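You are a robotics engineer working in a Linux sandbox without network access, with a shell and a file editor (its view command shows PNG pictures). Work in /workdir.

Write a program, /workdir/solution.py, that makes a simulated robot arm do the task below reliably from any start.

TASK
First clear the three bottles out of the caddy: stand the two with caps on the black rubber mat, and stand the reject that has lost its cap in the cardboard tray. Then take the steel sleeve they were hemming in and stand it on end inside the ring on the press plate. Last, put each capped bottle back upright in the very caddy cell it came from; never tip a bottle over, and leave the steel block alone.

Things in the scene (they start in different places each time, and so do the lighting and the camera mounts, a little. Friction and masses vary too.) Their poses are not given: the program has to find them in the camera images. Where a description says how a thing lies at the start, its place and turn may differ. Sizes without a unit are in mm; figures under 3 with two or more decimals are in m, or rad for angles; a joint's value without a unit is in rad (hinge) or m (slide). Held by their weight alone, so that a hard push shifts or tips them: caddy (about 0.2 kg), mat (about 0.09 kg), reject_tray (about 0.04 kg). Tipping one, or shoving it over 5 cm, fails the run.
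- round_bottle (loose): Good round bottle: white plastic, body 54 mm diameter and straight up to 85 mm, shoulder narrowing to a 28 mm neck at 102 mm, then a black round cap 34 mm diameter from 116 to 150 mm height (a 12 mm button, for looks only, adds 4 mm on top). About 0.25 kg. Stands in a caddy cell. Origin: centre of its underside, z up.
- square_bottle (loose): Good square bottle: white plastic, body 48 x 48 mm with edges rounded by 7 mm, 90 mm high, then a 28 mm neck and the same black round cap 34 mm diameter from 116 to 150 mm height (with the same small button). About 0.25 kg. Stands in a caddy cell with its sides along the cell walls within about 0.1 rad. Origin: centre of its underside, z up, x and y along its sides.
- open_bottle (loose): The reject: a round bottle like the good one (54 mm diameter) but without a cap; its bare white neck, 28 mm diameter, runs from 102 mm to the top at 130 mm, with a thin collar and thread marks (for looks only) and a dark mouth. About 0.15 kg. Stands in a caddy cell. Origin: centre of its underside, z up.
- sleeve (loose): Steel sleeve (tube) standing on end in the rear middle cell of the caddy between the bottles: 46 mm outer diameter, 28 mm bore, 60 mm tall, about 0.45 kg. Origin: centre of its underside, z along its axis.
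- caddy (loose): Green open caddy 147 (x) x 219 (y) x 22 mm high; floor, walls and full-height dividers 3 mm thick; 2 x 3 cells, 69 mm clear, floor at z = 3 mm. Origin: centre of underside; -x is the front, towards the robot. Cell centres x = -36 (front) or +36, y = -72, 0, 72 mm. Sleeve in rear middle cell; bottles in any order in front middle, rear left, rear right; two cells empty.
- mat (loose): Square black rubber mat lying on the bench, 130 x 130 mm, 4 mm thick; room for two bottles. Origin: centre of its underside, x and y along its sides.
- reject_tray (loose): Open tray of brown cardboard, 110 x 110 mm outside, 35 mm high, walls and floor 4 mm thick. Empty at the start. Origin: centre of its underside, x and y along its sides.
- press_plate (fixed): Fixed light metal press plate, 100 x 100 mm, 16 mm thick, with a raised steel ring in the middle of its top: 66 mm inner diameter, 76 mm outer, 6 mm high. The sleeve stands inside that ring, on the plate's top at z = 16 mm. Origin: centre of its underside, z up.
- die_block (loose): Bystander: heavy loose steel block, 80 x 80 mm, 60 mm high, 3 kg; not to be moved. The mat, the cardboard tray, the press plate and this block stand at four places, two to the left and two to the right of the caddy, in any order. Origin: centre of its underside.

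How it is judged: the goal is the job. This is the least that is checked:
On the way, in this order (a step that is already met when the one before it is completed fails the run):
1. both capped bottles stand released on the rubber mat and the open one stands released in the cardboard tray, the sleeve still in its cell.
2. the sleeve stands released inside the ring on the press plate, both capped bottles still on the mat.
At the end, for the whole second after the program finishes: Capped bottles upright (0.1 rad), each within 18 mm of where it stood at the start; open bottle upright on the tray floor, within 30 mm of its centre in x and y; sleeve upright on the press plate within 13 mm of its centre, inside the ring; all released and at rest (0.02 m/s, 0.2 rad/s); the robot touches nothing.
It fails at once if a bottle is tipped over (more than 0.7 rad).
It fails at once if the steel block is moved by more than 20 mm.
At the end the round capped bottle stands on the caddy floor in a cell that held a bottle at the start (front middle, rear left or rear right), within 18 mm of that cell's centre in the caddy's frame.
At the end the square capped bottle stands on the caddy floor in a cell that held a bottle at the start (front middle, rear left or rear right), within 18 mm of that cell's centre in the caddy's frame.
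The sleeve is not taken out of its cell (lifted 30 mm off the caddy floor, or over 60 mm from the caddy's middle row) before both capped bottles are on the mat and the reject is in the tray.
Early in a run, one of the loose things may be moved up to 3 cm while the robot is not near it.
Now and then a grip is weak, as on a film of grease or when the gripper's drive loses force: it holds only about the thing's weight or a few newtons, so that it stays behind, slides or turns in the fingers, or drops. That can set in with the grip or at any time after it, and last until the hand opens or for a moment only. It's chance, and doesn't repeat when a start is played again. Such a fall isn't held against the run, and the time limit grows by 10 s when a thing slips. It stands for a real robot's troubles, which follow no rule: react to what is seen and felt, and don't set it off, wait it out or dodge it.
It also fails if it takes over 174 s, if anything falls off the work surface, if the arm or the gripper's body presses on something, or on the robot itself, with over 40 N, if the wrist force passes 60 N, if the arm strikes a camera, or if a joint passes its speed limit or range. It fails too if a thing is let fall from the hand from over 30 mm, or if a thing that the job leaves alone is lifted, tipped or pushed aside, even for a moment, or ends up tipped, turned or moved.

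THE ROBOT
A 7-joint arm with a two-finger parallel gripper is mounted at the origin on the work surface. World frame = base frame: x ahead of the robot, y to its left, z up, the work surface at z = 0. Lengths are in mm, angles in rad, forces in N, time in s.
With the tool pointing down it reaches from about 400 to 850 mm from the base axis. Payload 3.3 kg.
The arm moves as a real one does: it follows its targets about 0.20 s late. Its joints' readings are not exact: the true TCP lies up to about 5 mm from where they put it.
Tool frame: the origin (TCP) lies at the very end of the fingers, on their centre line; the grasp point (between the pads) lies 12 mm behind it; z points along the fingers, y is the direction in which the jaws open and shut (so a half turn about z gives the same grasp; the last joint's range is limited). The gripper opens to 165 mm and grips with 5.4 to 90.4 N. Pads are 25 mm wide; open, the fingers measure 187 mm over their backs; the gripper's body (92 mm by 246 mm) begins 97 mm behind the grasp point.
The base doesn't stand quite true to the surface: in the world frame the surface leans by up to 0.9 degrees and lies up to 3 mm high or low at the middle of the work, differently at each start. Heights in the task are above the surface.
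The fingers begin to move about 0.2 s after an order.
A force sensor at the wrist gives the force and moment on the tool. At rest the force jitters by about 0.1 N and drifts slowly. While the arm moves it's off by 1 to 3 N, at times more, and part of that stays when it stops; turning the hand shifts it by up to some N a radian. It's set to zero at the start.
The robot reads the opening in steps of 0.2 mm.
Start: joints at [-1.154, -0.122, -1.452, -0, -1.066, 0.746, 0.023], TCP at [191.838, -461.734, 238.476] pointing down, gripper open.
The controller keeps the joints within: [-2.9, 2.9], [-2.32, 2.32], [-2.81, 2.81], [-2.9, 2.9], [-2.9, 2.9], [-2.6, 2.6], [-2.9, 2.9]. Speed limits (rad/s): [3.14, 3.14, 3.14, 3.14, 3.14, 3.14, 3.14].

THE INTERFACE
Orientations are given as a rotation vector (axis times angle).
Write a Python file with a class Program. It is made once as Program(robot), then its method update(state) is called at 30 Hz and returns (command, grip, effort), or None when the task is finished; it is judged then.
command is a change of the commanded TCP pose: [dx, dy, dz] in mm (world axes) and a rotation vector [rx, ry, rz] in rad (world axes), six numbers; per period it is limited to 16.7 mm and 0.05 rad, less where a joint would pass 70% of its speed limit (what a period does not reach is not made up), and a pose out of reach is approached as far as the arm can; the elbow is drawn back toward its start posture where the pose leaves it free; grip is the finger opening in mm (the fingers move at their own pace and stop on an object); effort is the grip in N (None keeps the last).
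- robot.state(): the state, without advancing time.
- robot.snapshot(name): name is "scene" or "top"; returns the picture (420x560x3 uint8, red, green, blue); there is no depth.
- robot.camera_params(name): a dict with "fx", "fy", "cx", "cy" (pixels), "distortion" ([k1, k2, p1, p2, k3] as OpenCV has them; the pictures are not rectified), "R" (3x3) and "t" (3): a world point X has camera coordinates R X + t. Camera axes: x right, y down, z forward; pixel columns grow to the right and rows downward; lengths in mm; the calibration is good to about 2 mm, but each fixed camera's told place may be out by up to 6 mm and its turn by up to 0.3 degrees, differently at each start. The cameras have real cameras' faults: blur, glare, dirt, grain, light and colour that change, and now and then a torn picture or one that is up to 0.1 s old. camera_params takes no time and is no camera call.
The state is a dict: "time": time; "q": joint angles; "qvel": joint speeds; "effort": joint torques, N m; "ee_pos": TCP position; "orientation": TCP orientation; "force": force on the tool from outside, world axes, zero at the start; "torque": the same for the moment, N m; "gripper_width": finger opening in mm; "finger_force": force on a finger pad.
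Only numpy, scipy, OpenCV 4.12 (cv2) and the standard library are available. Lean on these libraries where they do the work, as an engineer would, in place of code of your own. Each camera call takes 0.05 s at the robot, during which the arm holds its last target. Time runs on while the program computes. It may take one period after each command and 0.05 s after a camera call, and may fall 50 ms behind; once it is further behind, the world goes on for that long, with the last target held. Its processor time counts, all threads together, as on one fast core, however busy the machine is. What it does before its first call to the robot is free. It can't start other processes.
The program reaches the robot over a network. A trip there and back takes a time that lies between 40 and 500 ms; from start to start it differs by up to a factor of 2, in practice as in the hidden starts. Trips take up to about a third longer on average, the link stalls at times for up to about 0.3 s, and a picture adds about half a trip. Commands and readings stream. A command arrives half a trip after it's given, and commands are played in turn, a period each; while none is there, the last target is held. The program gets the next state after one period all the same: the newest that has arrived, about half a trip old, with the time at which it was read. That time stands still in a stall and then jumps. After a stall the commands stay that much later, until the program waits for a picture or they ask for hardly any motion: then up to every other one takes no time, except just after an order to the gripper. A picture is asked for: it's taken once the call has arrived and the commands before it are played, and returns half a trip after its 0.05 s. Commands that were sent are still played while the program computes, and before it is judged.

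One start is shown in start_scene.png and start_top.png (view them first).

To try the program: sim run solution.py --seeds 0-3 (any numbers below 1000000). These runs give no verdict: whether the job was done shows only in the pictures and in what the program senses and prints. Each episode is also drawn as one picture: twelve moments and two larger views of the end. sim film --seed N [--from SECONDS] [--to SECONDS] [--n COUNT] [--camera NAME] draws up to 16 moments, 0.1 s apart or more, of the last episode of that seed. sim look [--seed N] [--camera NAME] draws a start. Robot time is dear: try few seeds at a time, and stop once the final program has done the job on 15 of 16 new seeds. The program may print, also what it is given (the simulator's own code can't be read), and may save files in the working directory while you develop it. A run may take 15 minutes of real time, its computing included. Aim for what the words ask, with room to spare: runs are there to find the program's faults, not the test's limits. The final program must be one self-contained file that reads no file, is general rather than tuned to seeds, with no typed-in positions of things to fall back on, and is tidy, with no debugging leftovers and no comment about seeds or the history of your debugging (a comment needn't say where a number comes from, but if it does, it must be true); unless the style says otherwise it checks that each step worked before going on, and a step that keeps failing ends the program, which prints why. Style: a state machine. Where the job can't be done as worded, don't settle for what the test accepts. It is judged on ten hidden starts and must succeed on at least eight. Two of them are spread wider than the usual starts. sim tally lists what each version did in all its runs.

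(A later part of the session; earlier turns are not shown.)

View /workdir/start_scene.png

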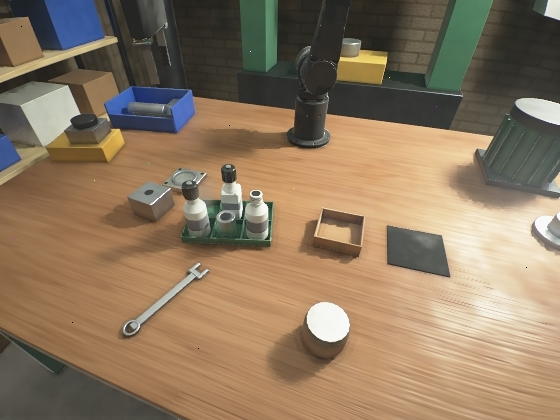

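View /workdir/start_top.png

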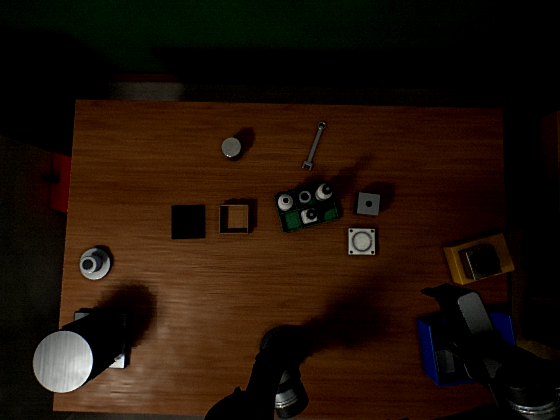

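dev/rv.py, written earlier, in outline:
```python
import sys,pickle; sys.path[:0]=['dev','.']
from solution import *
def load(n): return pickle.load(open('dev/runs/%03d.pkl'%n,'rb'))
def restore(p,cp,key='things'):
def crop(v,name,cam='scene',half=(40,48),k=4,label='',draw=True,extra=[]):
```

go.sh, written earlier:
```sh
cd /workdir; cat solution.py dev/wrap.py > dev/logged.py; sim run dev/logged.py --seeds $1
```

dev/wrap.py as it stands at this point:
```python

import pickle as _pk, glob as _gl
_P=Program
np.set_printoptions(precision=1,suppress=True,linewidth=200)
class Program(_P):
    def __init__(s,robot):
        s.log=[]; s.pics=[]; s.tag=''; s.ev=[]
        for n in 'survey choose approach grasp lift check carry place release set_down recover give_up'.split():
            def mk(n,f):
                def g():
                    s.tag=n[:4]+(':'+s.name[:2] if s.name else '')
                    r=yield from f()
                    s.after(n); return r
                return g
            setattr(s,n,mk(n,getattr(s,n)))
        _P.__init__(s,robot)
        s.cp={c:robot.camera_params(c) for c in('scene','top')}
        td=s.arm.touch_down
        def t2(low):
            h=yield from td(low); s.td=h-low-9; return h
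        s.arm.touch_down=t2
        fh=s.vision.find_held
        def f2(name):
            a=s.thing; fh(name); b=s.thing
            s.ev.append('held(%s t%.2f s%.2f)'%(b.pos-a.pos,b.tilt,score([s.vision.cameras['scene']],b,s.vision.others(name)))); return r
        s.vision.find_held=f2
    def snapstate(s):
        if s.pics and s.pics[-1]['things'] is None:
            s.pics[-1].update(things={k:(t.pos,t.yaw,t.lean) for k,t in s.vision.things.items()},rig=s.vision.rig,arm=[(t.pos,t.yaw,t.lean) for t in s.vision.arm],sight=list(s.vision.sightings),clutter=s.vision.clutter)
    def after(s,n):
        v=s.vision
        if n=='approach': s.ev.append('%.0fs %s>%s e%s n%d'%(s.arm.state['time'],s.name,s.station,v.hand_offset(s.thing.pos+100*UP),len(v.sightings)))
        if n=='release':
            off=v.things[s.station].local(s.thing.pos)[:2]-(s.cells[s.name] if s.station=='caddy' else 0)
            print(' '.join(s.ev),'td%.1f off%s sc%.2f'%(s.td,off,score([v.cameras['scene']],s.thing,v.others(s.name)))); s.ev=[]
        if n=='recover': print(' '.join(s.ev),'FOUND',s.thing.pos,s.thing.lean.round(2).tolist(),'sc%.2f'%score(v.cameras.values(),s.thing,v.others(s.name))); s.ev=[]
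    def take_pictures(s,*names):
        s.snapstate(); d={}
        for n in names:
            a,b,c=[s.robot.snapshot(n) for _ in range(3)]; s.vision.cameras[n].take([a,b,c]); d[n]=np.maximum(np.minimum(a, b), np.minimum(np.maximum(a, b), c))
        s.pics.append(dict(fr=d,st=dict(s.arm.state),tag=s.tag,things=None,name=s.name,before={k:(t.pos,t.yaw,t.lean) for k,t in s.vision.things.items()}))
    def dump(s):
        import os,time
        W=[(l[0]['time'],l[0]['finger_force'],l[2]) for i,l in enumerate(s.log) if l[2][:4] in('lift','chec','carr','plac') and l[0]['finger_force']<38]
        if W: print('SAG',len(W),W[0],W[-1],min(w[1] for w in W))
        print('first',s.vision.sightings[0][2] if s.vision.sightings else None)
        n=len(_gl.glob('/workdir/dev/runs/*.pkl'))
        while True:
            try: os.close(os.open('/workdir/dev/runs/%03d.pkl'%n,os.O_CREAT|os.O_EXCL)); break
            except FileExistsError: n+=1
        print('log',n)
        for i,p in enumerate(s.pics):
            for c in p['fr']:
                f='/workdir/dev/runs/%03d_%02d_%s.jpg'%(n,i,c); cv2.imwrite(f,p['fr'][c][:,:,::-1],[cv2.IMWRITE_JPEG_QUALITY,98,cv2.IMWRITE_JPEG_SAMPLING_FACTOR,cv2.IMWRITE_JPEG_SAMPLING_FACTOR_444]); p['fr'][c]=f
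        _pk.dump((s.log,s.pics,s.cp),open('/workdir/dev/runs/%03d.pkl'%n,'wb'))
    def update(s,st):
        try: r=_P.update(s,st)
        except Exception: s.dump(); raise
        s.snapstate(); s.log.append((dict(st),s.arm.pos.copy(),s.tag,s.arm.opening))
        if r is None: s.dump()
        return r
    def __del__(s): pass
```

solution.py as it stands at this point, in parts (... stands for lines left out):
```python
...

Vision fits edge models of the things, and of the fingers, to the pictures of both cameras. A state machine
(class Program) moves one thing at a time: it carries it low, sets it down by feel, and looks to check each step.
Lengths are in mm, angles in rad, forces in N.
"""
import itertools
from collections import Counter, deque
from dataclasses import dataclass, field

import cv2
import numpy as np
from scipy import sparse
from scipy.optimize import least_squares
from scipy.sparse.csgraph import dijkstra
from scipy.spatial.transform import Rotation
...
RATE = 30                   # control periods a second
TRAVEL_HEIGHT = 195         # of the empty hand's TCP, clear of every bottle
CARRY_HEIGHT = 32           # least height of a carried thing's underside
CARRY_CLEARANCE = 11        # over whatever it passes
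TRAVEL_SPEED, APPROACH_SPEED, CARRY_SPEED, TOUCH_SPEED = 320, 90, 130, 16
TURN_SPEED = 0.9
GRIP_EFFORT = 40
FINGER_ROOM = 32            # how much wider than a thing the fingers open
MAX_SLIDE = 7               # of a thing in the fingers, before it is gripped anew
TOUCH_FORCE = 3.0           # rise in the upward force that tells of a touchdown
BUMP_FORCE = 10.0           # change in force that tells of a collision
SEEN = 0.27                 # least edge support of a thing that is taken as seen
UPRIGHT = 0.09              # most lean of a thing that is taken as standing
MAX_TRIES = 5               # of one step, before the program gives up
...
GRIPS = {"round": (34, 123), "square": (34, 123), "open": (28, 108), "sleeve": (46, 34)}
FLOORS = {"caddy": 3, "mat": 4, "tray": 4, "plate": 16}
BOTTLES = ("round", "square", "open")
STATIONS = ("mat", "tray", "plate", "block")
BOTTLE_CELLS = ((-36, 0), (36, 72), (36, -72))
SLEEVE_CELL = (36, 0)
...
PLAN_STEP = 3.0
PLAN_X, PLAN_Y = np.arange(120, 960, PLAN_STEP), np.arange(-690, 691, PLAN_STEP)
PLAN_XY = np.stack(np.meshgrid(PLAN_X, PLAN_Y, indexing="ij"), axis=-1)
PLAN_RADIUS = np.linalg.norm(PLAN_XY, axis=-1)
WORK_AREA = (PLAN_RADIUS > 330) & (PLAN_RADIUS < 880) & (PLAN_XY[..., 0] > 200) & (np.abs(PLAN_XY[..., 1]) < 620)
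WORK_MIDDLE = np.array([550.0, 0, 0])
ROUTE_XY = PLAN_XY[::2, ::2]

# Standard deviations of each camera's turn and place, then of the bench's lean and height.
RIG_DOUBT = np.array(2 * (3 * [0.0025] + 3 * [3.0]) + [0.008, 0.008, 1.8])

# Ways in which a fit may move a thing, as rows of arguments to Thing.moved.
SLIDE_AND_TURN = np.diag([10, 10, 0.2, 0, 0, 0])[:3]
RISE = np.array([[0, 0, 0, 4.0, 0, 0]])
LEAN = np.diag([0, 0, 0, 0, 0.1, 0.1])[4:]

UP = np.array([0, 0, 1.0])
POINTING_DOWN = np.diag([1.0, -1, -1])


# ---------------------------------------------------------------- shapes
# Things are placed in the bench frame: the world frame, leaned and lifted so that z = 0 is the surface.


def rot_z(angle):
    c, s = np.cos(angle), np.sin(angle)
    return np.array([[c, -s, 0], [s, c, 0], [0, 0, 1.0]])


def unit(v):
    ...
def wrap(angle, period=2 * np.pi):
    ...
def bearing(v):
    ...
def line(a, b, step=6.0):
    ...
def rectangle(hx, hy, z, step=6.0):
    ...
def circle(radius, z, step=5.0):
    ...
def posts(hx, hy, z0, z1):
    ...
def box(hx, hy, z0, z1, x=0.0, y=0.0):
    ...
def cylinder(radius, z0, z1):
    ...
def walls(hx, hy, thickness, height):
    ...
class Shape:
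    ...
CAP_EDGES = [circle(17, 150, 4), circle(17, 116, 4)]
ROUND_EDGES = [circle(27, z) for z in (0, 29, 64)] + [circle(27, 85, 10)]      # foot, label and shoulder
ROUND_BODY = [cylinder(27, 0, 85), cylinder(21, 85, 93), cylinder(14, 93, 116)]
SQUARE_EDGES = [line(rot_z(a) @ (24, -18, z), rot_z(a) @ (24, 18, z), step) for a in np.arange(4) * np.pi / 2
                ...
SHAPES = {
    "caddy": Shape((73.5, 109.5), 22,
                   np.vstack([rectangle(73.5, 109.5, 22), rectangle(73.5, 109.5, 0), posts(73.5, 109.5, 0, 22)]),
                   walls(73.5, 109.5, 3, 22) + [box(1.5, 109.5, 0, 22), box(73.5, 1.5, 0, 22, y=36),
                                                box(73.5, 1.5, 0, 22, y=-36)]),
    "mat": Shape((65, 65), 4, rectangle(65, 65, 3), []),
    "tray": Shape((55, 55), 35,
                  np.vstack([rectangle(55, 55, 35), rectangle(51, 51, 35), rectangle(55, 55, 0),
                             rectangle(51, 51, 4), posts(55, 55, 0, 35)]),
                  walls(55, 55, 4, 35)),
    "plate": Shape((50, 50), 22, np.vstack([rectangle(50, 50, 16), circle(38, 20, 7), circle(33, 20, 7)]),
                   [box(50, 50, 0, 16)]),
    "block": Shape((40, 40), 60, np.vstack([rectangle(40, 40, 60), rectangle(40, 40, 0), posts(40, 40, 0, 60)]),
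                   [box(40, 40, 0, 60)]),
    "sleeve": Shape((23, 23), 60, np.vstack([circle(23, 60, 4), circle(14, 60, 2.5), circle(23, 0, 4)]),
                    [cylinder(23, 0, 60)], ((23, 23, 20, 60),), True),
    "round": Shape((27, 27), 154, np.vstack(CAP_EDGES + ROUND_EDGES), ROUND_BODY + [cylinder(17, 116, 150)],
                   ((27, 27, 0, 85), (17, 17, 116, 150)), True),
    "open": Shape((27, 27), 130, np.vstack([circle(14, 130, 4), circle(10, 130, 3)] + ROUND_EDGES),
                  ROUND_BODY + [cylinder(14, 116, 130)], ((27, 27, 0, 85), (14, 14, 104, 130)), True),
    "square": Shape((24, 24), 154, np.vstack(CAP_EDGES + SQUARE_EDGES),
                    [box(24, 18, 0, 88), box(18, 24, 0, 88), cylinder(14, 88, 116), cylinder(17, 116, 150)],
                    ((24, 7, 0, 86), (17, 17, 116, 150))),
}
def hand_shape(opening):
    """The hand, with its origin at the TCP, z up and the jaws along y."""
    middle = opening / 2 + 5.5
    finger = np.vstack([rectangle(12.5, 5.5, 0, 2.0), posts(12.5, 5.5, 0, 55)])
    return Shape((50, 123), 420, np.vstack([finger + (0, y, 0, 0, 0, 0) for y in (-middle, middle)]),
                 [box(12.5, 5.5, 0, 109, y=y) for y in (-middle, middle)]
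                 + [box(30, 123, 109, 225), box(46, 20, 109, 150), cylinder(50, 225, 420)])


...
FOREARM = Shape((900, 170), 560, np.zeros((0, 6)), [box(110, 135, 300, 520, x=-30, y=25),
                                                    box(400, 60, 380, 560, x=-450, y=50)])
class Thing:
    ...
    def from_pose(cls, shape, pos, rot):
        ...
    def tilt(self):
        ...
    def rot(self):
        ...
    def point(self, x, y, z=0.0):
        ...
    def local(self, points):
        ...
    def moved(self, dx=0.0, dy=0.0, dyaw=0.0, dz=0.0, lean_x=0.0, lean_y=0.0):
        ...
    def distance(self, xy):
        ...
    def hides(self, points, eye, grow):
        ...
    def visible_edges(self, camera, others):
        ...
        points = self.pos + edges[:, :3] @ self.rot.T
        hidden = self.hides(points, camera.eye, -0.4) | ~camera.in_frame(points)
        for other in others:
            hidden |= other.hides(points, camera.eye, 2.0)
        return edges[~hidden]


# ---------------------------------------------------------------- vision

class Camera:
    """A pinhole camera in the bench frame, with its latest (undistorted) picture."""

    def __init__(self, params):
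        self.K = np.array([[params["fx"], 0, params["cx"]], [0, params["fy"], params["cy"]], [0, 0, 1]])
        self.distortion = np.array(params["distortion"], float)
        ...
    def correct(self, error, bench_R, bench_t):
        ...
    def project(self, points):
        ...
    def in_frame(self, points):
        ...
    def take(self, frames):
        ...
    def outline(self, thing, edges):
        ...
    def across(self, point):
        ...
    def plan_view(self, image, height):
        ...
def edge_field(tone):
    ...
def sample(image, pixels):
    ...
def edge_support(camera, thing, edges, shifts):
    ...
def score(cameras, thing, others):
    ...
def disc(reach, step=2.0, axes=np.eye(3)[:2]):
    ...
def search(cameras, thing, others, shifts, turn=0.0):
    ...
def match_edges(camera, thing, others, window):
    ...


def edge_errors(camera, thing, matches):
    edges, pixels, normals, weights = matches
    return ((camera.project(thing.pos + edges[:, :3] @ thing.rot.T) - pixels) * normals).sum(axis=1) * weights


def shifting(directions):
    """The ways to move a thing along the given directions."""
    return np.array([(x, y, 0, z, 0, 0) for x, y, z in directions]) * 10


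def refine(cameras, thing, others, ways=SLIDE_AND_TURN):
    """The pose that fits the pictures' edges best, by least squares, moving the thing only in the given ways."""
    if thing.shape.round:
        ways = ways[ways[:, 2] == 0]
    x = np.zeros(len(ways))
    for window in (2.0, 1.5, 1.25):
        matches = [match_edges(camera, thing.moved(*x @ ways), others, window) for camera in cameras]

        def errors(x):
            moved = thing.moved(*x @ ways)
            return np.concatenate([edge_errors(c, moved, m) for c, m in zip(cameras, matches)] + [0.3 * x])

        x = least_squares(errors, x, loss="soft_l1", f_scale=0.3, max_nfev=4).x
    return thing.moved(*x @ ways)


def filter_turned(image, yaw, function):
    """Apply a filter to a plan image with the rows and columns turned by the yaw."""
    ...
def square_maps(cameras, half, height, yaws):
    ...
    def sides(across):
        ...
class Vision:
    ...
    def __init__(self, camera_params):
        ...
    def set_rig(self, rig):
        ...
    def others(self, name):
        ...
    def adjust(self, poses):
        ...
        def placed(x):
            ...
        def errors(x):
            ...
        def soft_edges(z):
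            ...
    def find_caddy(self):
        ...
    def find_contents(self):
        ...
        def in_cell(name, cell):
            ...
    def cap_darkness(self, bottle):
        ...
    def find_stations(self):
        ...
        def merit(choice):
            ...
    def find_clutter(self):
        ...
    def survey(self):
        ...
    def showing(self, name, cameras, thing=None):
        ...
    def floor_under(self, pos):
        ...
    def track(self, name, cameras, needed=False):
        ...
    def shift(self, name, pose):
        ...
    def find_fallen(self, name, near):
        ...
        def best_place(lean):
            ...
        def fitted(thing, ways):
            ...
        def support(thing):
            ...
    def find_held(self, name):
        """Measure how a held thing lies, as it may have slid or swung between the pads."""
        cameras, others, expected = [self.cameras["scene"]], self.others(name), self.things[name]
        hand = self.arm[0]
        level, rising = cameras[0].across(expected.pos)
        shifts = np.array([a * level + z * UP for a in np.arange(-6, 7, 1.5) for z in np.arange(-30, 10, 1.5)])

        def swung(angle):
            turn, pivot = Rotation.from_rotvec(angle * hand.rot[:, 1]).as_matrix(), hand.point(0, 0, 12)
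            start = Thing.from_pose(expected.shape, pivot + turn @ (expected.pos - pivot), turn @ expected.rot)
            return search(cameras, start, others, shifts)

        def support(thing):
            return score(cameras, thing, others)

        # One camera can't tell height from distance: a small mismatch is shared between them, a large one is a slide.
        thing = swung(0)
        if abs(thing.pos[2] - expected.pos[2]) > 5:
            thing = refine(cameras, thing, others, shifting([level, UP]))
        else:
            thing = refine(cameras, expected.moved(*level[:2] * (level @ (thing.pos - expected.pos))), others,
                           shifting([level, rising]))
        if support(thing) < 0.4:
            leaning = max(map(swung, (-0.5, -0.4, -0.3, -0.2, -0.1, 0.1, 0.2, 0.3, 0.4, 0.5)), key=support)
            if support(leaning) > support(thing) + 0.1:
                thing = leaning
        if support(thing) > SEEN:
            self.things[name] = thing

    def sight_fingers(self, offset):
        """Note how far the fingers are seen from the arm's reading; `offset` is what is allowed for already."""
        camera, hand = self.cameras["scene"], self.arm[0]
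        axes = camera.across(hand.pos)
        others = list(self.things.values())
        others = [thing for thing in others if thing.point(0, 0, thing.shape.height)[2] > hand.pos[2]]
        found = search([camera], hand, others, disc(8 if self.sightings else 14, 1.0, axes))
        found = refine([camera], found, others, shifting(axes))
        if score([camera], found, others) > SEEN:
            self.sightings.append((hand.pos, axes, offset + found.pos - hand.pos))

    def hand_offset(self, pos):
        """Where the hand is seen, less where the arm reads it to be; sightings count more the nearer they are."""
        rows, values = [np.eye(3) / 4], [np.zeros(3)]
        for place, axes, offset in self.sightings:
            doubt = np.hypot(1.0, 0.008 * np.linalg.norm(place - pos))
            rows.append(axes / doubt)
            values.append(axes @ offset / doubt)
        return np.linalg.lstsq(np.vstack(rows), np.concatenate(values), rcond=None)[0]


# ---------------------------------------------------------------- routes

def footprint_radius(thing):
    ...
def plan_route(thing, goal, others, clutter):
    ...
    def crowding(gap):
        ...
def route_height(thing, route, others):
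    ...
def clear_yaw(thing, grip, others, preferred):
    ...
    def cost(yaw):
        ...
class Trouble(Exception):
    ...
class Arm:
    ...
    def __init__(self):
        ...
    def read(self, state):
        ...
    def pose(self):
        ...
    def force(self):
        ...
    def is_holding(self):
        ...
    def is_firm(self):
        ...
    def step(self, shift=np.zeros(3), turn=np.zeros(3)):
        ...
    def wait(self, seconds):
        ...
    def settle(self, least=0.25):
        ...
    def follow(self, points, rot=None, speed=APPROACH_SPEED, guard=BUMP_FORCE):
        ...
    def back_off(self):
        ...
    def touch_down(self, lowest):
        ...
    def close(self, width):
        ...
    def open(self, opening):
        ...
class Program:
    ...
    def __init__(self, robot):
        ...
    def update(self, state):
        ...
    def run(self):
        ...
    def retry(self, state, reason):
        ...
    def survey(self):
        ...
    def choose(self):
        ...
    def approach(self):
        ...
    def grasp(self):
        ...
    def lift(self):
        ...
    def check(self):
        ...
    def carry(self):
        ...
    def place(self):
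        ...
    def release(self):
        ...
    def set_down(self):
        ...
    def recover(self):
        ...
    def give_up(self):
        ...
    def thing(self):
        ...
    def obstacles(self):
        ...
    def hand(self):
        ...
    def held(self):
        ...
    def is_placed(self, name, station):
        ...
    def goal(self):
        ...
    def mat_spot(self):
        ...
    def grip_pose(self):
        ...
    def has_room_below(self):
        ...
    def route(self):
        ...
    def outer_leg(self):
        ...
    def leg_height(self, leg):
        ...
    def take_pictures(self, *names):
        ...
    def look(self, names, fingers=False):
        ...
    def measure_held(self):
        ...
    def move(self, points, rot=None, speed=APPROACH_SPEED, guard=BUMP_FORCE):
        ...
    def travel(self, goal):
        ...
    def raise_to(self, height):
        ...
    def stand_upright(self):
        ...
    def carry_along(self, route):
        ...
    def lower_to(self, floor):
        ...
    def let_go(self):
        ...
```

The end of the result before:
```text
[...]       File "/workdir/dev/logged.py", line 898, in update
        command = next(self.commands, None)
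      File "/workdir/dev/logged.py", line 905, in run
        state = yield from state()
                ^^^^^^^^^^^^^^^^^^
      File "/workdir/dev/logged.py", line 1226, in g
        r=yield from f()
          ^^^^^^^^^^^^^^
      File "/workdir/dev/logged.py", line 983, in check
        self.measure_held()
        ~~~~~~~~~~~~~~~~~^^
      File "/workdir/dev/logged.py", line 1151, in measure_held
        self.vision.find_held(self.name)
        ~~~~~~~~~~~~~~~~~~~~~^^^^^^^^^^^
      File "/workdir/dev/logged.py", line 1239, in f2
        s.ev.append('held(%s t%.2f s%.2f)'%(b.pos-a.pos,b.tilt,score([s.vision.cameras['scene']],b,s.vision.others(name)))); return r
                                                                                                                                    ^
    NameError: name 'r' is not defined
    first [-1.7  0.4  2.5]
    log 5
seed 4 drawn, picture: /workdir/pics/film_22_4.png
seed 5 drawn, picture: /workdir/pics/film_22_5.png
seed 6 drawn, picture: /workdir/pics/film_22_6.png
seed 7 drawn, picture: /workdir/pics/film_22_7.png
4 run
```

```bash
cd /workdir; sed -i 's/s.vision.others(name)))); return r/s.vision.others(name))))/' dev/wrap.py; sh dev/go.sh 4-7
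```

```text
seed 4: ran (108.73 s, 4.66 s of it while the program computed)
  peaks (forces smoothed over 0.04 s; joint_speed as a share of its limit): {'wrist_N': 24.67, 'joint_speed': 0.25}
  printed:
    5s square>mat e[-1.2 -1.4  2.2] n1 held([ 0.  -0.4  0. ] t0.00 s0.54) held([-0.1 -0.1  0.1] t0.00 s0.58) td-0.5 off[28.3 26.8] sc0.53
    21s open>tray e[-2.1 -1.5  1.9] n3 held([-0.4  0.6  0.2] t0.00 s0.62) held([-0.5  0.4  0.3] t0.00 s0.55) td1.5 off[-4.6 -0.3] sc0.42
    40s round>mat e[-2.2 -1.7  1.4] n5 held([-0.1 -0.1  0.1] t0.00 s0.54) held([-0.2 -0.5  0.2] t0.00 s0.56) td0.2 off[-28.1 -29.8] sc0.56
    57s sleeve>plate e[-2.7 -1.8  1.3] n7 held([-0.4  0.8  0.2] t0.00 s0.50) held([-1.3  1.6  0. ] t0.00 s0.36) td2.2 off[-1.2 -3.3] sc0.44
    77s round>caddy e[-3.4 -2.4  0.8] n9 held([-0.2 -0.5  0.2] t0.00 s0.58) held([ 0.1  0.6 -0.1] t0.00 s0.57) td0.2 off[0.6 0.3] sc0.48
    93s square>caddy e[-3.5 -2.4  0.6] n11 held([-0.4 -0.5  0.3] t0.00 s0.50) held([ 0.   0.2 -0. ] t0.00 s0.55) td1.1 off[-0.7 -1.3] sc0.59
    Job done in 107.3 s.
    first [-1.4 -1.5  2.4]
    log 8
seed 5: ran (125.15 s, 6.16 s of it while the program computed)
  peaks (forces smoothed over 0.04 s; joint_speed as a share of its limit): {'wrist_N': 18.72, 'joint_speed': 0.29}
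  printed:
    6s round>mat e[-1.2 -3.1  2.3] n1 held([-0.1 -0.3  0.1] t0.00 s0.52) held([-1.8  1.1  1.2] t0.00 s0.56) td0.0 off[ 27.2 -28.9] sc0.58
    25s open>tray e[-1.9 -2.9  1.8] n3 held([-0.4  0.2  0.3] t0.00 s0.57) held([ 1.4 -0.2 -1.2] t0.00 s0.57) td-0.3 off[-0.1 -1.4] sc0.55
    44s square>mat e[-2.3 -3.6  1.4] n5 held([-0.3  1.2  0.3] t0.00 s0.55) held([-2.6  0.4  2.5] t0.00 s0.55) td1.6 off[-30.3  28. ] sc0.57
    65s sleeve>plate e[-2.6 -3.4  1.1] n7 held([-0.2 -0.   0.2] t0.00 s0.55) held([-0.4 -1.5  1.7] t0.00 s0.31) td0.6 off[-0.2  5.8] sc0.44
    85s square>caddy e[-2.7 -2.6 10.3] n9 held([-1.1  1.   0.4] t0.00 s0.54) held([ 0.   0.2 -6.3] t0.00 s0.53) td-4.4 off[ 4.7 -2.7] sc0.57
    107s round>caddy e[-3.5 -2.4  7.1] n11 held([-1.   0.9  0.2] t0.00 s0.55) held([ 1.2 -1.7 -1. ] t0.00 s0.49) td0.6 off[ 1.2 -1.3] sc0.46
    Job done in 123.7 s.
    first [-1.3 -3.4  2.5]
    log 11
seed 6: ran (110.32 s, 5.07 s of it while the program computed)
  peaks (forces smoothed over 0.04 s; joint_speed as a share of its limit): {'wrist_N': 17.71, 'joint_speed': 0.25}
  printed:
    5s open>tray e[-1.8 -2.7  5.2] n1 held([-0.  -0.1  0.1] t0.00 s0.48) held([-0.2  0.4 -0. ] t0.00 s0.48) td-0.9 off[1.4 1.3] sc0.49
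    23s square>mat e[-3.4 -3.6  5.4] n3 held([-0.2 -0.2  0.3] t0.00 s0.49) held([-1.4  1.7  0.3] t0.01 s0.48) td1.0 off[ 27.3 -31.5] sc0.43
    39s round>mat e[-1.7 -3.   4.1] n5 held([-0.4  0.3  0.3] t0.00 s0.54) held([-0.4  0.4  0.1] t0.00 s0.47) td0.8 off[-27.2  29.9] sc0.50
    57s sleeve>plate e[-1.9 -3.   3.6] n7 held([-0.7  1.   0.3] t0.00 s0.44) held([-0.2 -1.4  0.2] t0.00 s0.38) td2.1 off[-0.9  0.2] sc0.60
    77s round>caddy e[-2.4 -3.4  0.9] n9 held([-1.1  1.2  0.4] t0.00 s0.55) held([ 0.6 -0.9 -0.2] t0.00 s0.56) td-0.2 off[ 2.6 -0.9] sc0.55
    94s square>caddy e[-2.8 -3.6 -0.2] n11 held([-0.9  0.6  0.6] t0.00 s0.43) held([ 0.1  0.3 -0.4] t0.00 s0.47) td-0.2 off[ 1.6 -0.1] sc0.47
    Job done in 108.9 s.
    SAG 276 (8.575, 33.42776916251751, 'lift:op') (18.7167, 35.8614334635257, 'plac:op') 33.3034251848585
    first [-2.  -3.   5.7]
    log 9
seed 7: ran (118.12 s, 4.46 s of it while the program computed)
  peaks (forces smoothed over 0.04 s; joint_speed as a share of its limit): {'wrist_N': 17.52, 'joint_speed': 0.34}
  printed:
    5s round>mat e[-1.6  0.3  2.3] n1 held([-0.3  0.2  0.2] t0.00 s0.55) held([ 1.  -0.7 -1.1] t0.00 s0.53) td-0.9 off[28.5 26.6] sc0.60
    25s square>mat e[-3.7 -0.3  1.7] n3 held([-0.7  0.3  0.5] t0.00 s0.55) held([ 0.8 -1.6 -1.1] t0.00 s0.46) td-0.4 off[-25.3 -26.4] sc0.55
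    44s open>tray e[-4.3 -1.4  0.7] n5 held([-0.7  0.6  0.4] t0.00 s0.59) held([-0.8  0.7  0.1] t0.00 s0.57) td0.4 off[-2.5 -0.7] sc0.48
    62s sleeve>plate e[-4.9 -1.2  0.6] n7 held([-0.6  0.5  0.3] t0.00 s0.54) held([ 0.5 -1.  -0.6] t0.00 s0.46) td0.0 off[0.5 0.1] sc0.50
    80s square>caddy e[-4.8 -2.2 -0.1] n9 held([-0.6 -0.5  0.4] t0.00 s0.52) held([-1.7  0.5  1. ] t0.00 s0.52) td1.3 off[-0.7 -1.4] sc0.50
    100s round>caddy e[-4.9 -2.1 -0.2] n11 held([-0.4 -0.3  0.2] t0.00 s0.57) held([-1.5  2.5  0.9] t0.00 s0.56) td1.2 off[-1.  -1.8] sc0.59
    Job done in 116.7 s.
    first [-1.7  0.4  2.5]
    log 10
seed 4 drawn, picture: /workdir/pics/film_26_4.png
seed 5 drawn, picture: /workdir/pics/film_26_5.png
seed 6 drawn, picture: /workdir/pics/film_26_6.png
seed 7 drawn, picture: /workdir/pics/film_26_7.png
4 run
```

```bash
cd /workdir; cat > dev/fing.py <<'E'
import sys; sys.path[:0]=['dev','.']
from rv import *
ims=[]
for n in map(int,sys.argv[1:]):
    log,pics,cp=load(n); o=''; prev=[]
    for p in pics:
        if p['tag'][:4] not in('rele','appr'): continue
        v=restore(p,cp); c=v.cameras['scene']; h=v.arm[0]
        off=h.pos-(p['st']['ee_pos']-v.bench_t)@v.bench_R
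        v.sightings=prev; k=len(prev); v.sight_fingers(off); prev=v.sightings
        if len(prev)>k:
            pl,ax,e=prev[-1][:3]; f=Thing(h.shape,h.pos+e-off,h.yaw,h.lean); sc=score([c],f,[]); o+=' %s(%.2f)'%((ax@e).round(1),sc)
        else: f=h; o+=' none'; sc=0
        v.things={'f':Thing(Shape((1,1),40,f.shape.edges,f.shape.solids),f.pos,f.yaw,f.lean)}; v.arm=[]
        ims.append(crop(v,'f',half=(40,30),k=4,label='%d %s %.2f'%(n,p['tag'],sc)))
    print(n,o)
sheet(ims[-48:])
E
python3 dev/fing.py 1 2 3 8 9 10 11
```

View /workdir/dev/z.png

```text
1  [0.5 4.5](0.64) [-3.3  3.4](0.58) [1.2 5.3](0.61) [-2.7  3.6](0.50) [0.6 4.7](0.66) [2.3 5.2](0.43) [0.2 5.2](0.57) [2.6 4.7](0.53) [-3.4  8.6](0.58) [1.8 5.4](0.52) [-3.9  2.7](0.49) [0.8 5.5](0.56)
2  [-1.2  3.5](0.55) [-2.5  3. ](0.57) [-0.5  3.2](0.56) [-2.4  2.9](0.55) [-0.7  3.1](0.49) [0.9 0.2](0.37) [-1.1  3.6](0.53) [0.2 2.8](0.48) [-0.1  2.9](0.44) [0.6 1.4](0.38) [-2.1  2.8](0.49) [-1.  4.](0.49) [-2.7  3.3](0.54) [-1.9  3.8](0.56)
3  [1.4 4.9](0.67) [4.  4.5](0.48) [1.3 5.6](0.61) [4.7 2.7](0.44) [0.4 5.5](0.66) [5.  3.8](0.50) [1.7 5.2](0.67) [1.9 5.1](0.66) [-2.9  4.6](0.67) [6.  3.8](0.55) [0.3 6.4](0.59) [5.9 2.9](0.42) [3.1 5.3](0.63)
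8  [-1.3  2.8](0.64) [-2.7  2.1](0.63) [-0.7  3.3](0.69) [0.9 3.3](0.52) [-2.  2.](0.52) [-3.1  1.9](0.58) [-1.5  3.2](0.61) [2.5 2.9](0.45) [-3.2  2.1](0.59) [-2.1  2.5](0.52) [-3.6  1.7](0.60) [-1.8  4. ](0.57)
9  [-1.9  6.7](0.51) [-0.3  3.4](0.42) [-1.2 10.1](0.50) [-2.5  0.7](0.28) [-2.5  2.6](0.65) [-1.2  2. ](0.44) [-1.7  2.5](0.58) [-5.   1.6](0.64) [-0.7  1.4](0.44) [-2.   3.3](0.57) [-0.8 -2. ](0.27) [-0.4  2.9](0.47)
10  [1.  2.9](0.58) [-4.3  1.5](0.62) [2.2 3.6](0.51) [-4.   1.7](0.56) [-0.7  3. ](0.66) [3.5 3.1](0.53) [1.3 3.3](0.66) [-2.3  2.3](0.63) [-4.4  1.5](0.60) [2.7 3.1](0.53) [-4.4  1.2](0.65) [1.3 3.7](0.54)
11  [-3.3  3. ](0.57) [1.1 3.8](0.42) [-2.3  3. ](0.63) [-3.4  1.2](0.61) [-4.9  2.4](0.51) [0.2 3.8](0.39) [-3.   2.2](0.62) [1.6 4. ](0.49) [-1.5 31.3](0.36) [-3.   2.4](0.58) [2.3 4.5](0.35) [-2.5  3. ](0.61)
```

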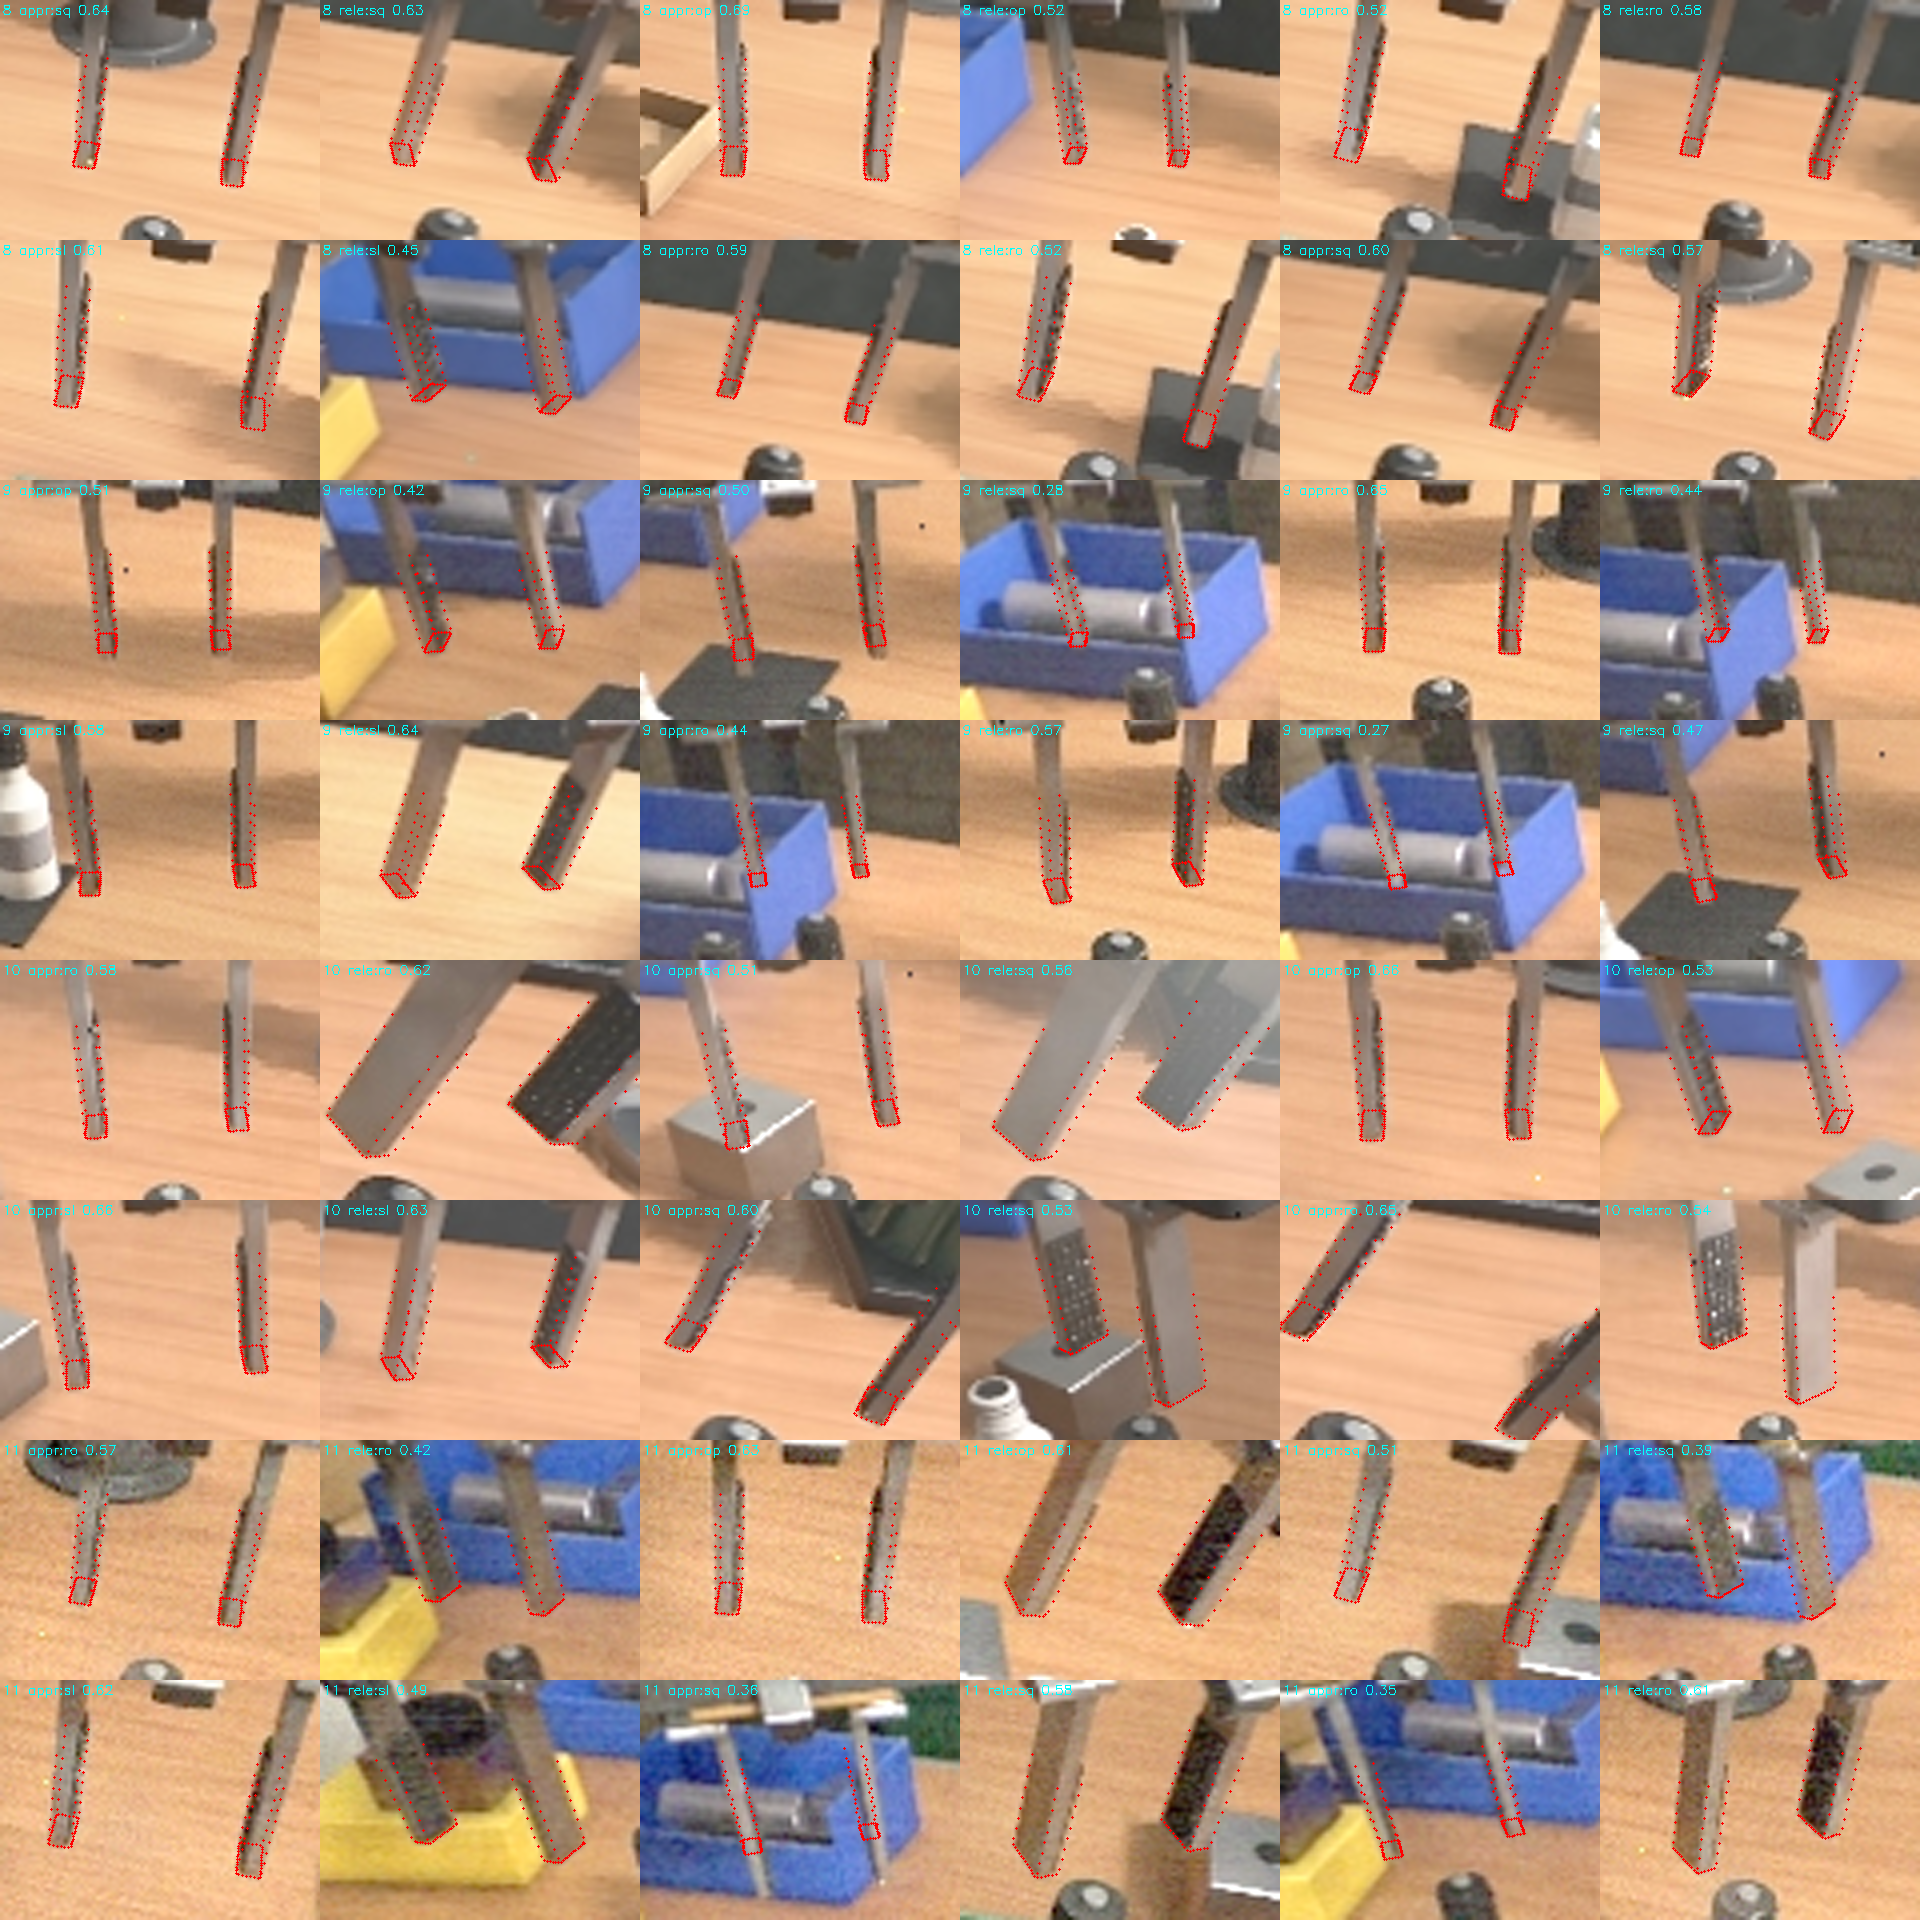

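```bash
cd /workdir; python3 - <<'E'
s=open('solution.py').read()
def rep(a,b):
    global s
    assert a in s,a
    s=s.replace(a,b)
def cut(s,a,b,new=''):
    i=s.index(a); j=s.index(b,i); return s[:i]+new+s[j:]
s=cut(s,'# Ways in which','UP = np','''# Ways in which a fit may move a thing, each as the most that one fit may add to the arguments of Thing.moved.
SLIDE_AND_TURN, RISE, LEAN = np.split(np.diag([5, 5, 0.15, 5, 0.1, 0.1]), [3, 4])

''')
rep('''def shifting(directions):
    """The ways to move a thing along the given directions."""
    return np.array([(x, y, 0, z, 0, 0) for x, y, z in directions]) * 10''','''def shifting(directions, most):
    """The ways to move a thing along the given directions."""
    return np.array([(x, y, 0, z, 0, 0) for x, y, z in directions]) * most''')
rep('''x = least_squares(errors, x, loss="soft_l1", f_scale=0.3, max_nfev=4).x''','''x = least_squares(errors, x, bounds=(-1, 1), loss="soft_l1", f_scale=0.3, max_nfev=4).x''')
rep('shifting([level, UP])','shifting([level, UP], 3)')
rep('shifting([level, rising])','shifting([level, rising], 4)')
s=cut(s,'    def sight_fingers','\n\n# ----------------------------------------------------------------','''    def sight_fingers(self, offset):
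        """Note how far the fingers are seen from the arm's reading; `offset` is what is allowed for already."""
        cameras, hand = [self.cameras["scene"]], self.arm[0]
        axes = cameras[0].across(hand.pos)
        edges = hand.shape.edges
        tips = replace(hand.shape, edges=edges[(edges[:, 2] == 0)])
        found = search(cameras, hand, [], disc(8 if self.sightings else 14, 1.0, axes))
        found = refine(cameras, found, [], shifting(axes, 1.5))
        if min(score(cameras, found, []), score(cameras, replace(found, shape=tips), [])) > SEEN:
            self.sightings.append((hand.pos, axes, offset + found.pos - hand.pos))

    def hand_offset(self, pos):
        """Where the hand is seen, less where the arm reads it to be; sightings count more the nearer they are."""
        def errors(offset):
            return np.concatenate([offset / 4] + [axes @ (offset - seen) / np.hypot(1.2, 0.008 * np.linalg.norm(at - pos))
                                                  for at, axes, seen in self.sightings])

        return least_squares(errors, np.zeros(3), loss="soft_l1").x
''')
rep('edges[(edges[:, 2] == 0)]','edges[edges[:, 2] == 0]')
rep('dataclass, field','dataclass, field, replace')
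rep('rectangle(12.5, 5.5, 0, 2.0), posts(12.5, 5.5, 0, 55)','rectangle(12.5, 5.5, 0, 1.0), posts(12.5, 5.5, 0, 55)')
open('solution.py','w').write(s)
E
python3 dev/fing.py 1 2 3 8 9 10 11; python3 - <<'E'
import sys; sys.path[:0]=['dev','.']
from rv import *
ims=[]
for n in (8,9,10,11):
    log,pics,cp=load(n)
    for p in [p for p in pics if p['tag'] in('chec:sl','rele:sl')]:
        v=restore(p,cp)
        for d in (0,1): ims.append(crop(v,p['name'],half=(26,32),k=6,draw=d,label=str(n)))
sheet(ims)
E
```

View /workdir/dev/z.png

```text
1  [0.6 4.5](0.62) [-3.3  3.4](0.57) [1.3 5.2](0.59) [-2.6  3.5](0.46) [0.6 4.7](0.64) [2.1 5.1](0.42) [0.2 5.2](0.55) [2.5 4.7](0.52) [-3.5  8.7](0.55) [1.8 5.4](0.47) [-3.9  2.6](0.47) [0.7 5.6](0.50)
2  [-1.1  3.6](0.54) [-2.5  3. ](0.53) [-0.5  3.3](0.56) [-2.5  3. ](0.50) [-0.8  3.2](0.48) none [-1.1  3.8](0.53) [0.3 2.9](0.48) [0.1 3.1](0.43) none [-2.2  2.8](0.47) [-0.8  4.4](0.49) [-2.8  3.7](0.53) [-1.9  3.9](0.56)
3  [1.4 5. ](0.64) [3.7 4.2](0.46) [1.3 5.5](0.62) [4.7 2.7](0.46) [0.4 5.5](0.66) [5.  3.8](0.53) [1.7 5.2](0.65) [1.8 5.2](0.66) [-2.8  4.6](0.64) [6.  3.8](0.54) [0.3 6.4](0.55) [5.9 3.9](0.46) [3.2 5.3](0.63)
8  [-1.4  8. ](0.62) [-2.8  2.1](0.62) [-0.8  3.3](0.66) [0.6 3.2](0.51) [-2.1  2. ](0.49) [-3.   1.9](0.57) [-1.6  3.1](0.59) [2.4 2.8](0.48) [-3.3  2.1](0.57) [-2.   2.7](0.50) [-3.6  1.7](0.59) [-2.1  4. ](0.56)
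9  [-1.9  2.8](0.46) [-0.6  3.3](0.40) [-1.3 12.6](0.49) none [-2.5  2.6](0.64) [-1.3  1.9](0.44) [-1.6  2.5](0.57) [-5.   1.6](0.62) [-0.7  1.9](0.45) [-1.9  3.2](0.57) none [-0.1  2.7](0.48)
10  [1.  2.9](0.57) [-4.3  1.5](0.62) [2.2 4.1](0.50) [-4.   1.7](0.58) [-0.7  3. ](0.64) [3.5 3. ](0.52) [1.3 3.3](0.64) [-2.4  2.4](0.61) [-4.5  1.5](0.60) [2.8 3.1](0.51) [-4.4  1.1](0.64) [1.3 3.7](0.52)
11  [-3.3  3.2](0.57) [1.1 3.8](0.45) [-2.3  3. ](0.62) [-3.4  1.2](0.59) [-4.9  5. ](0.49) [0.2 3.7](0.40) [-3.1  2.3](0.61) [1.6 4. ](0.52) [-1.9 12.2](0.40) [-3.   2.4](0.54) [ 4.1 19.7](0.33) [-2.6  3. ](0.57)
```

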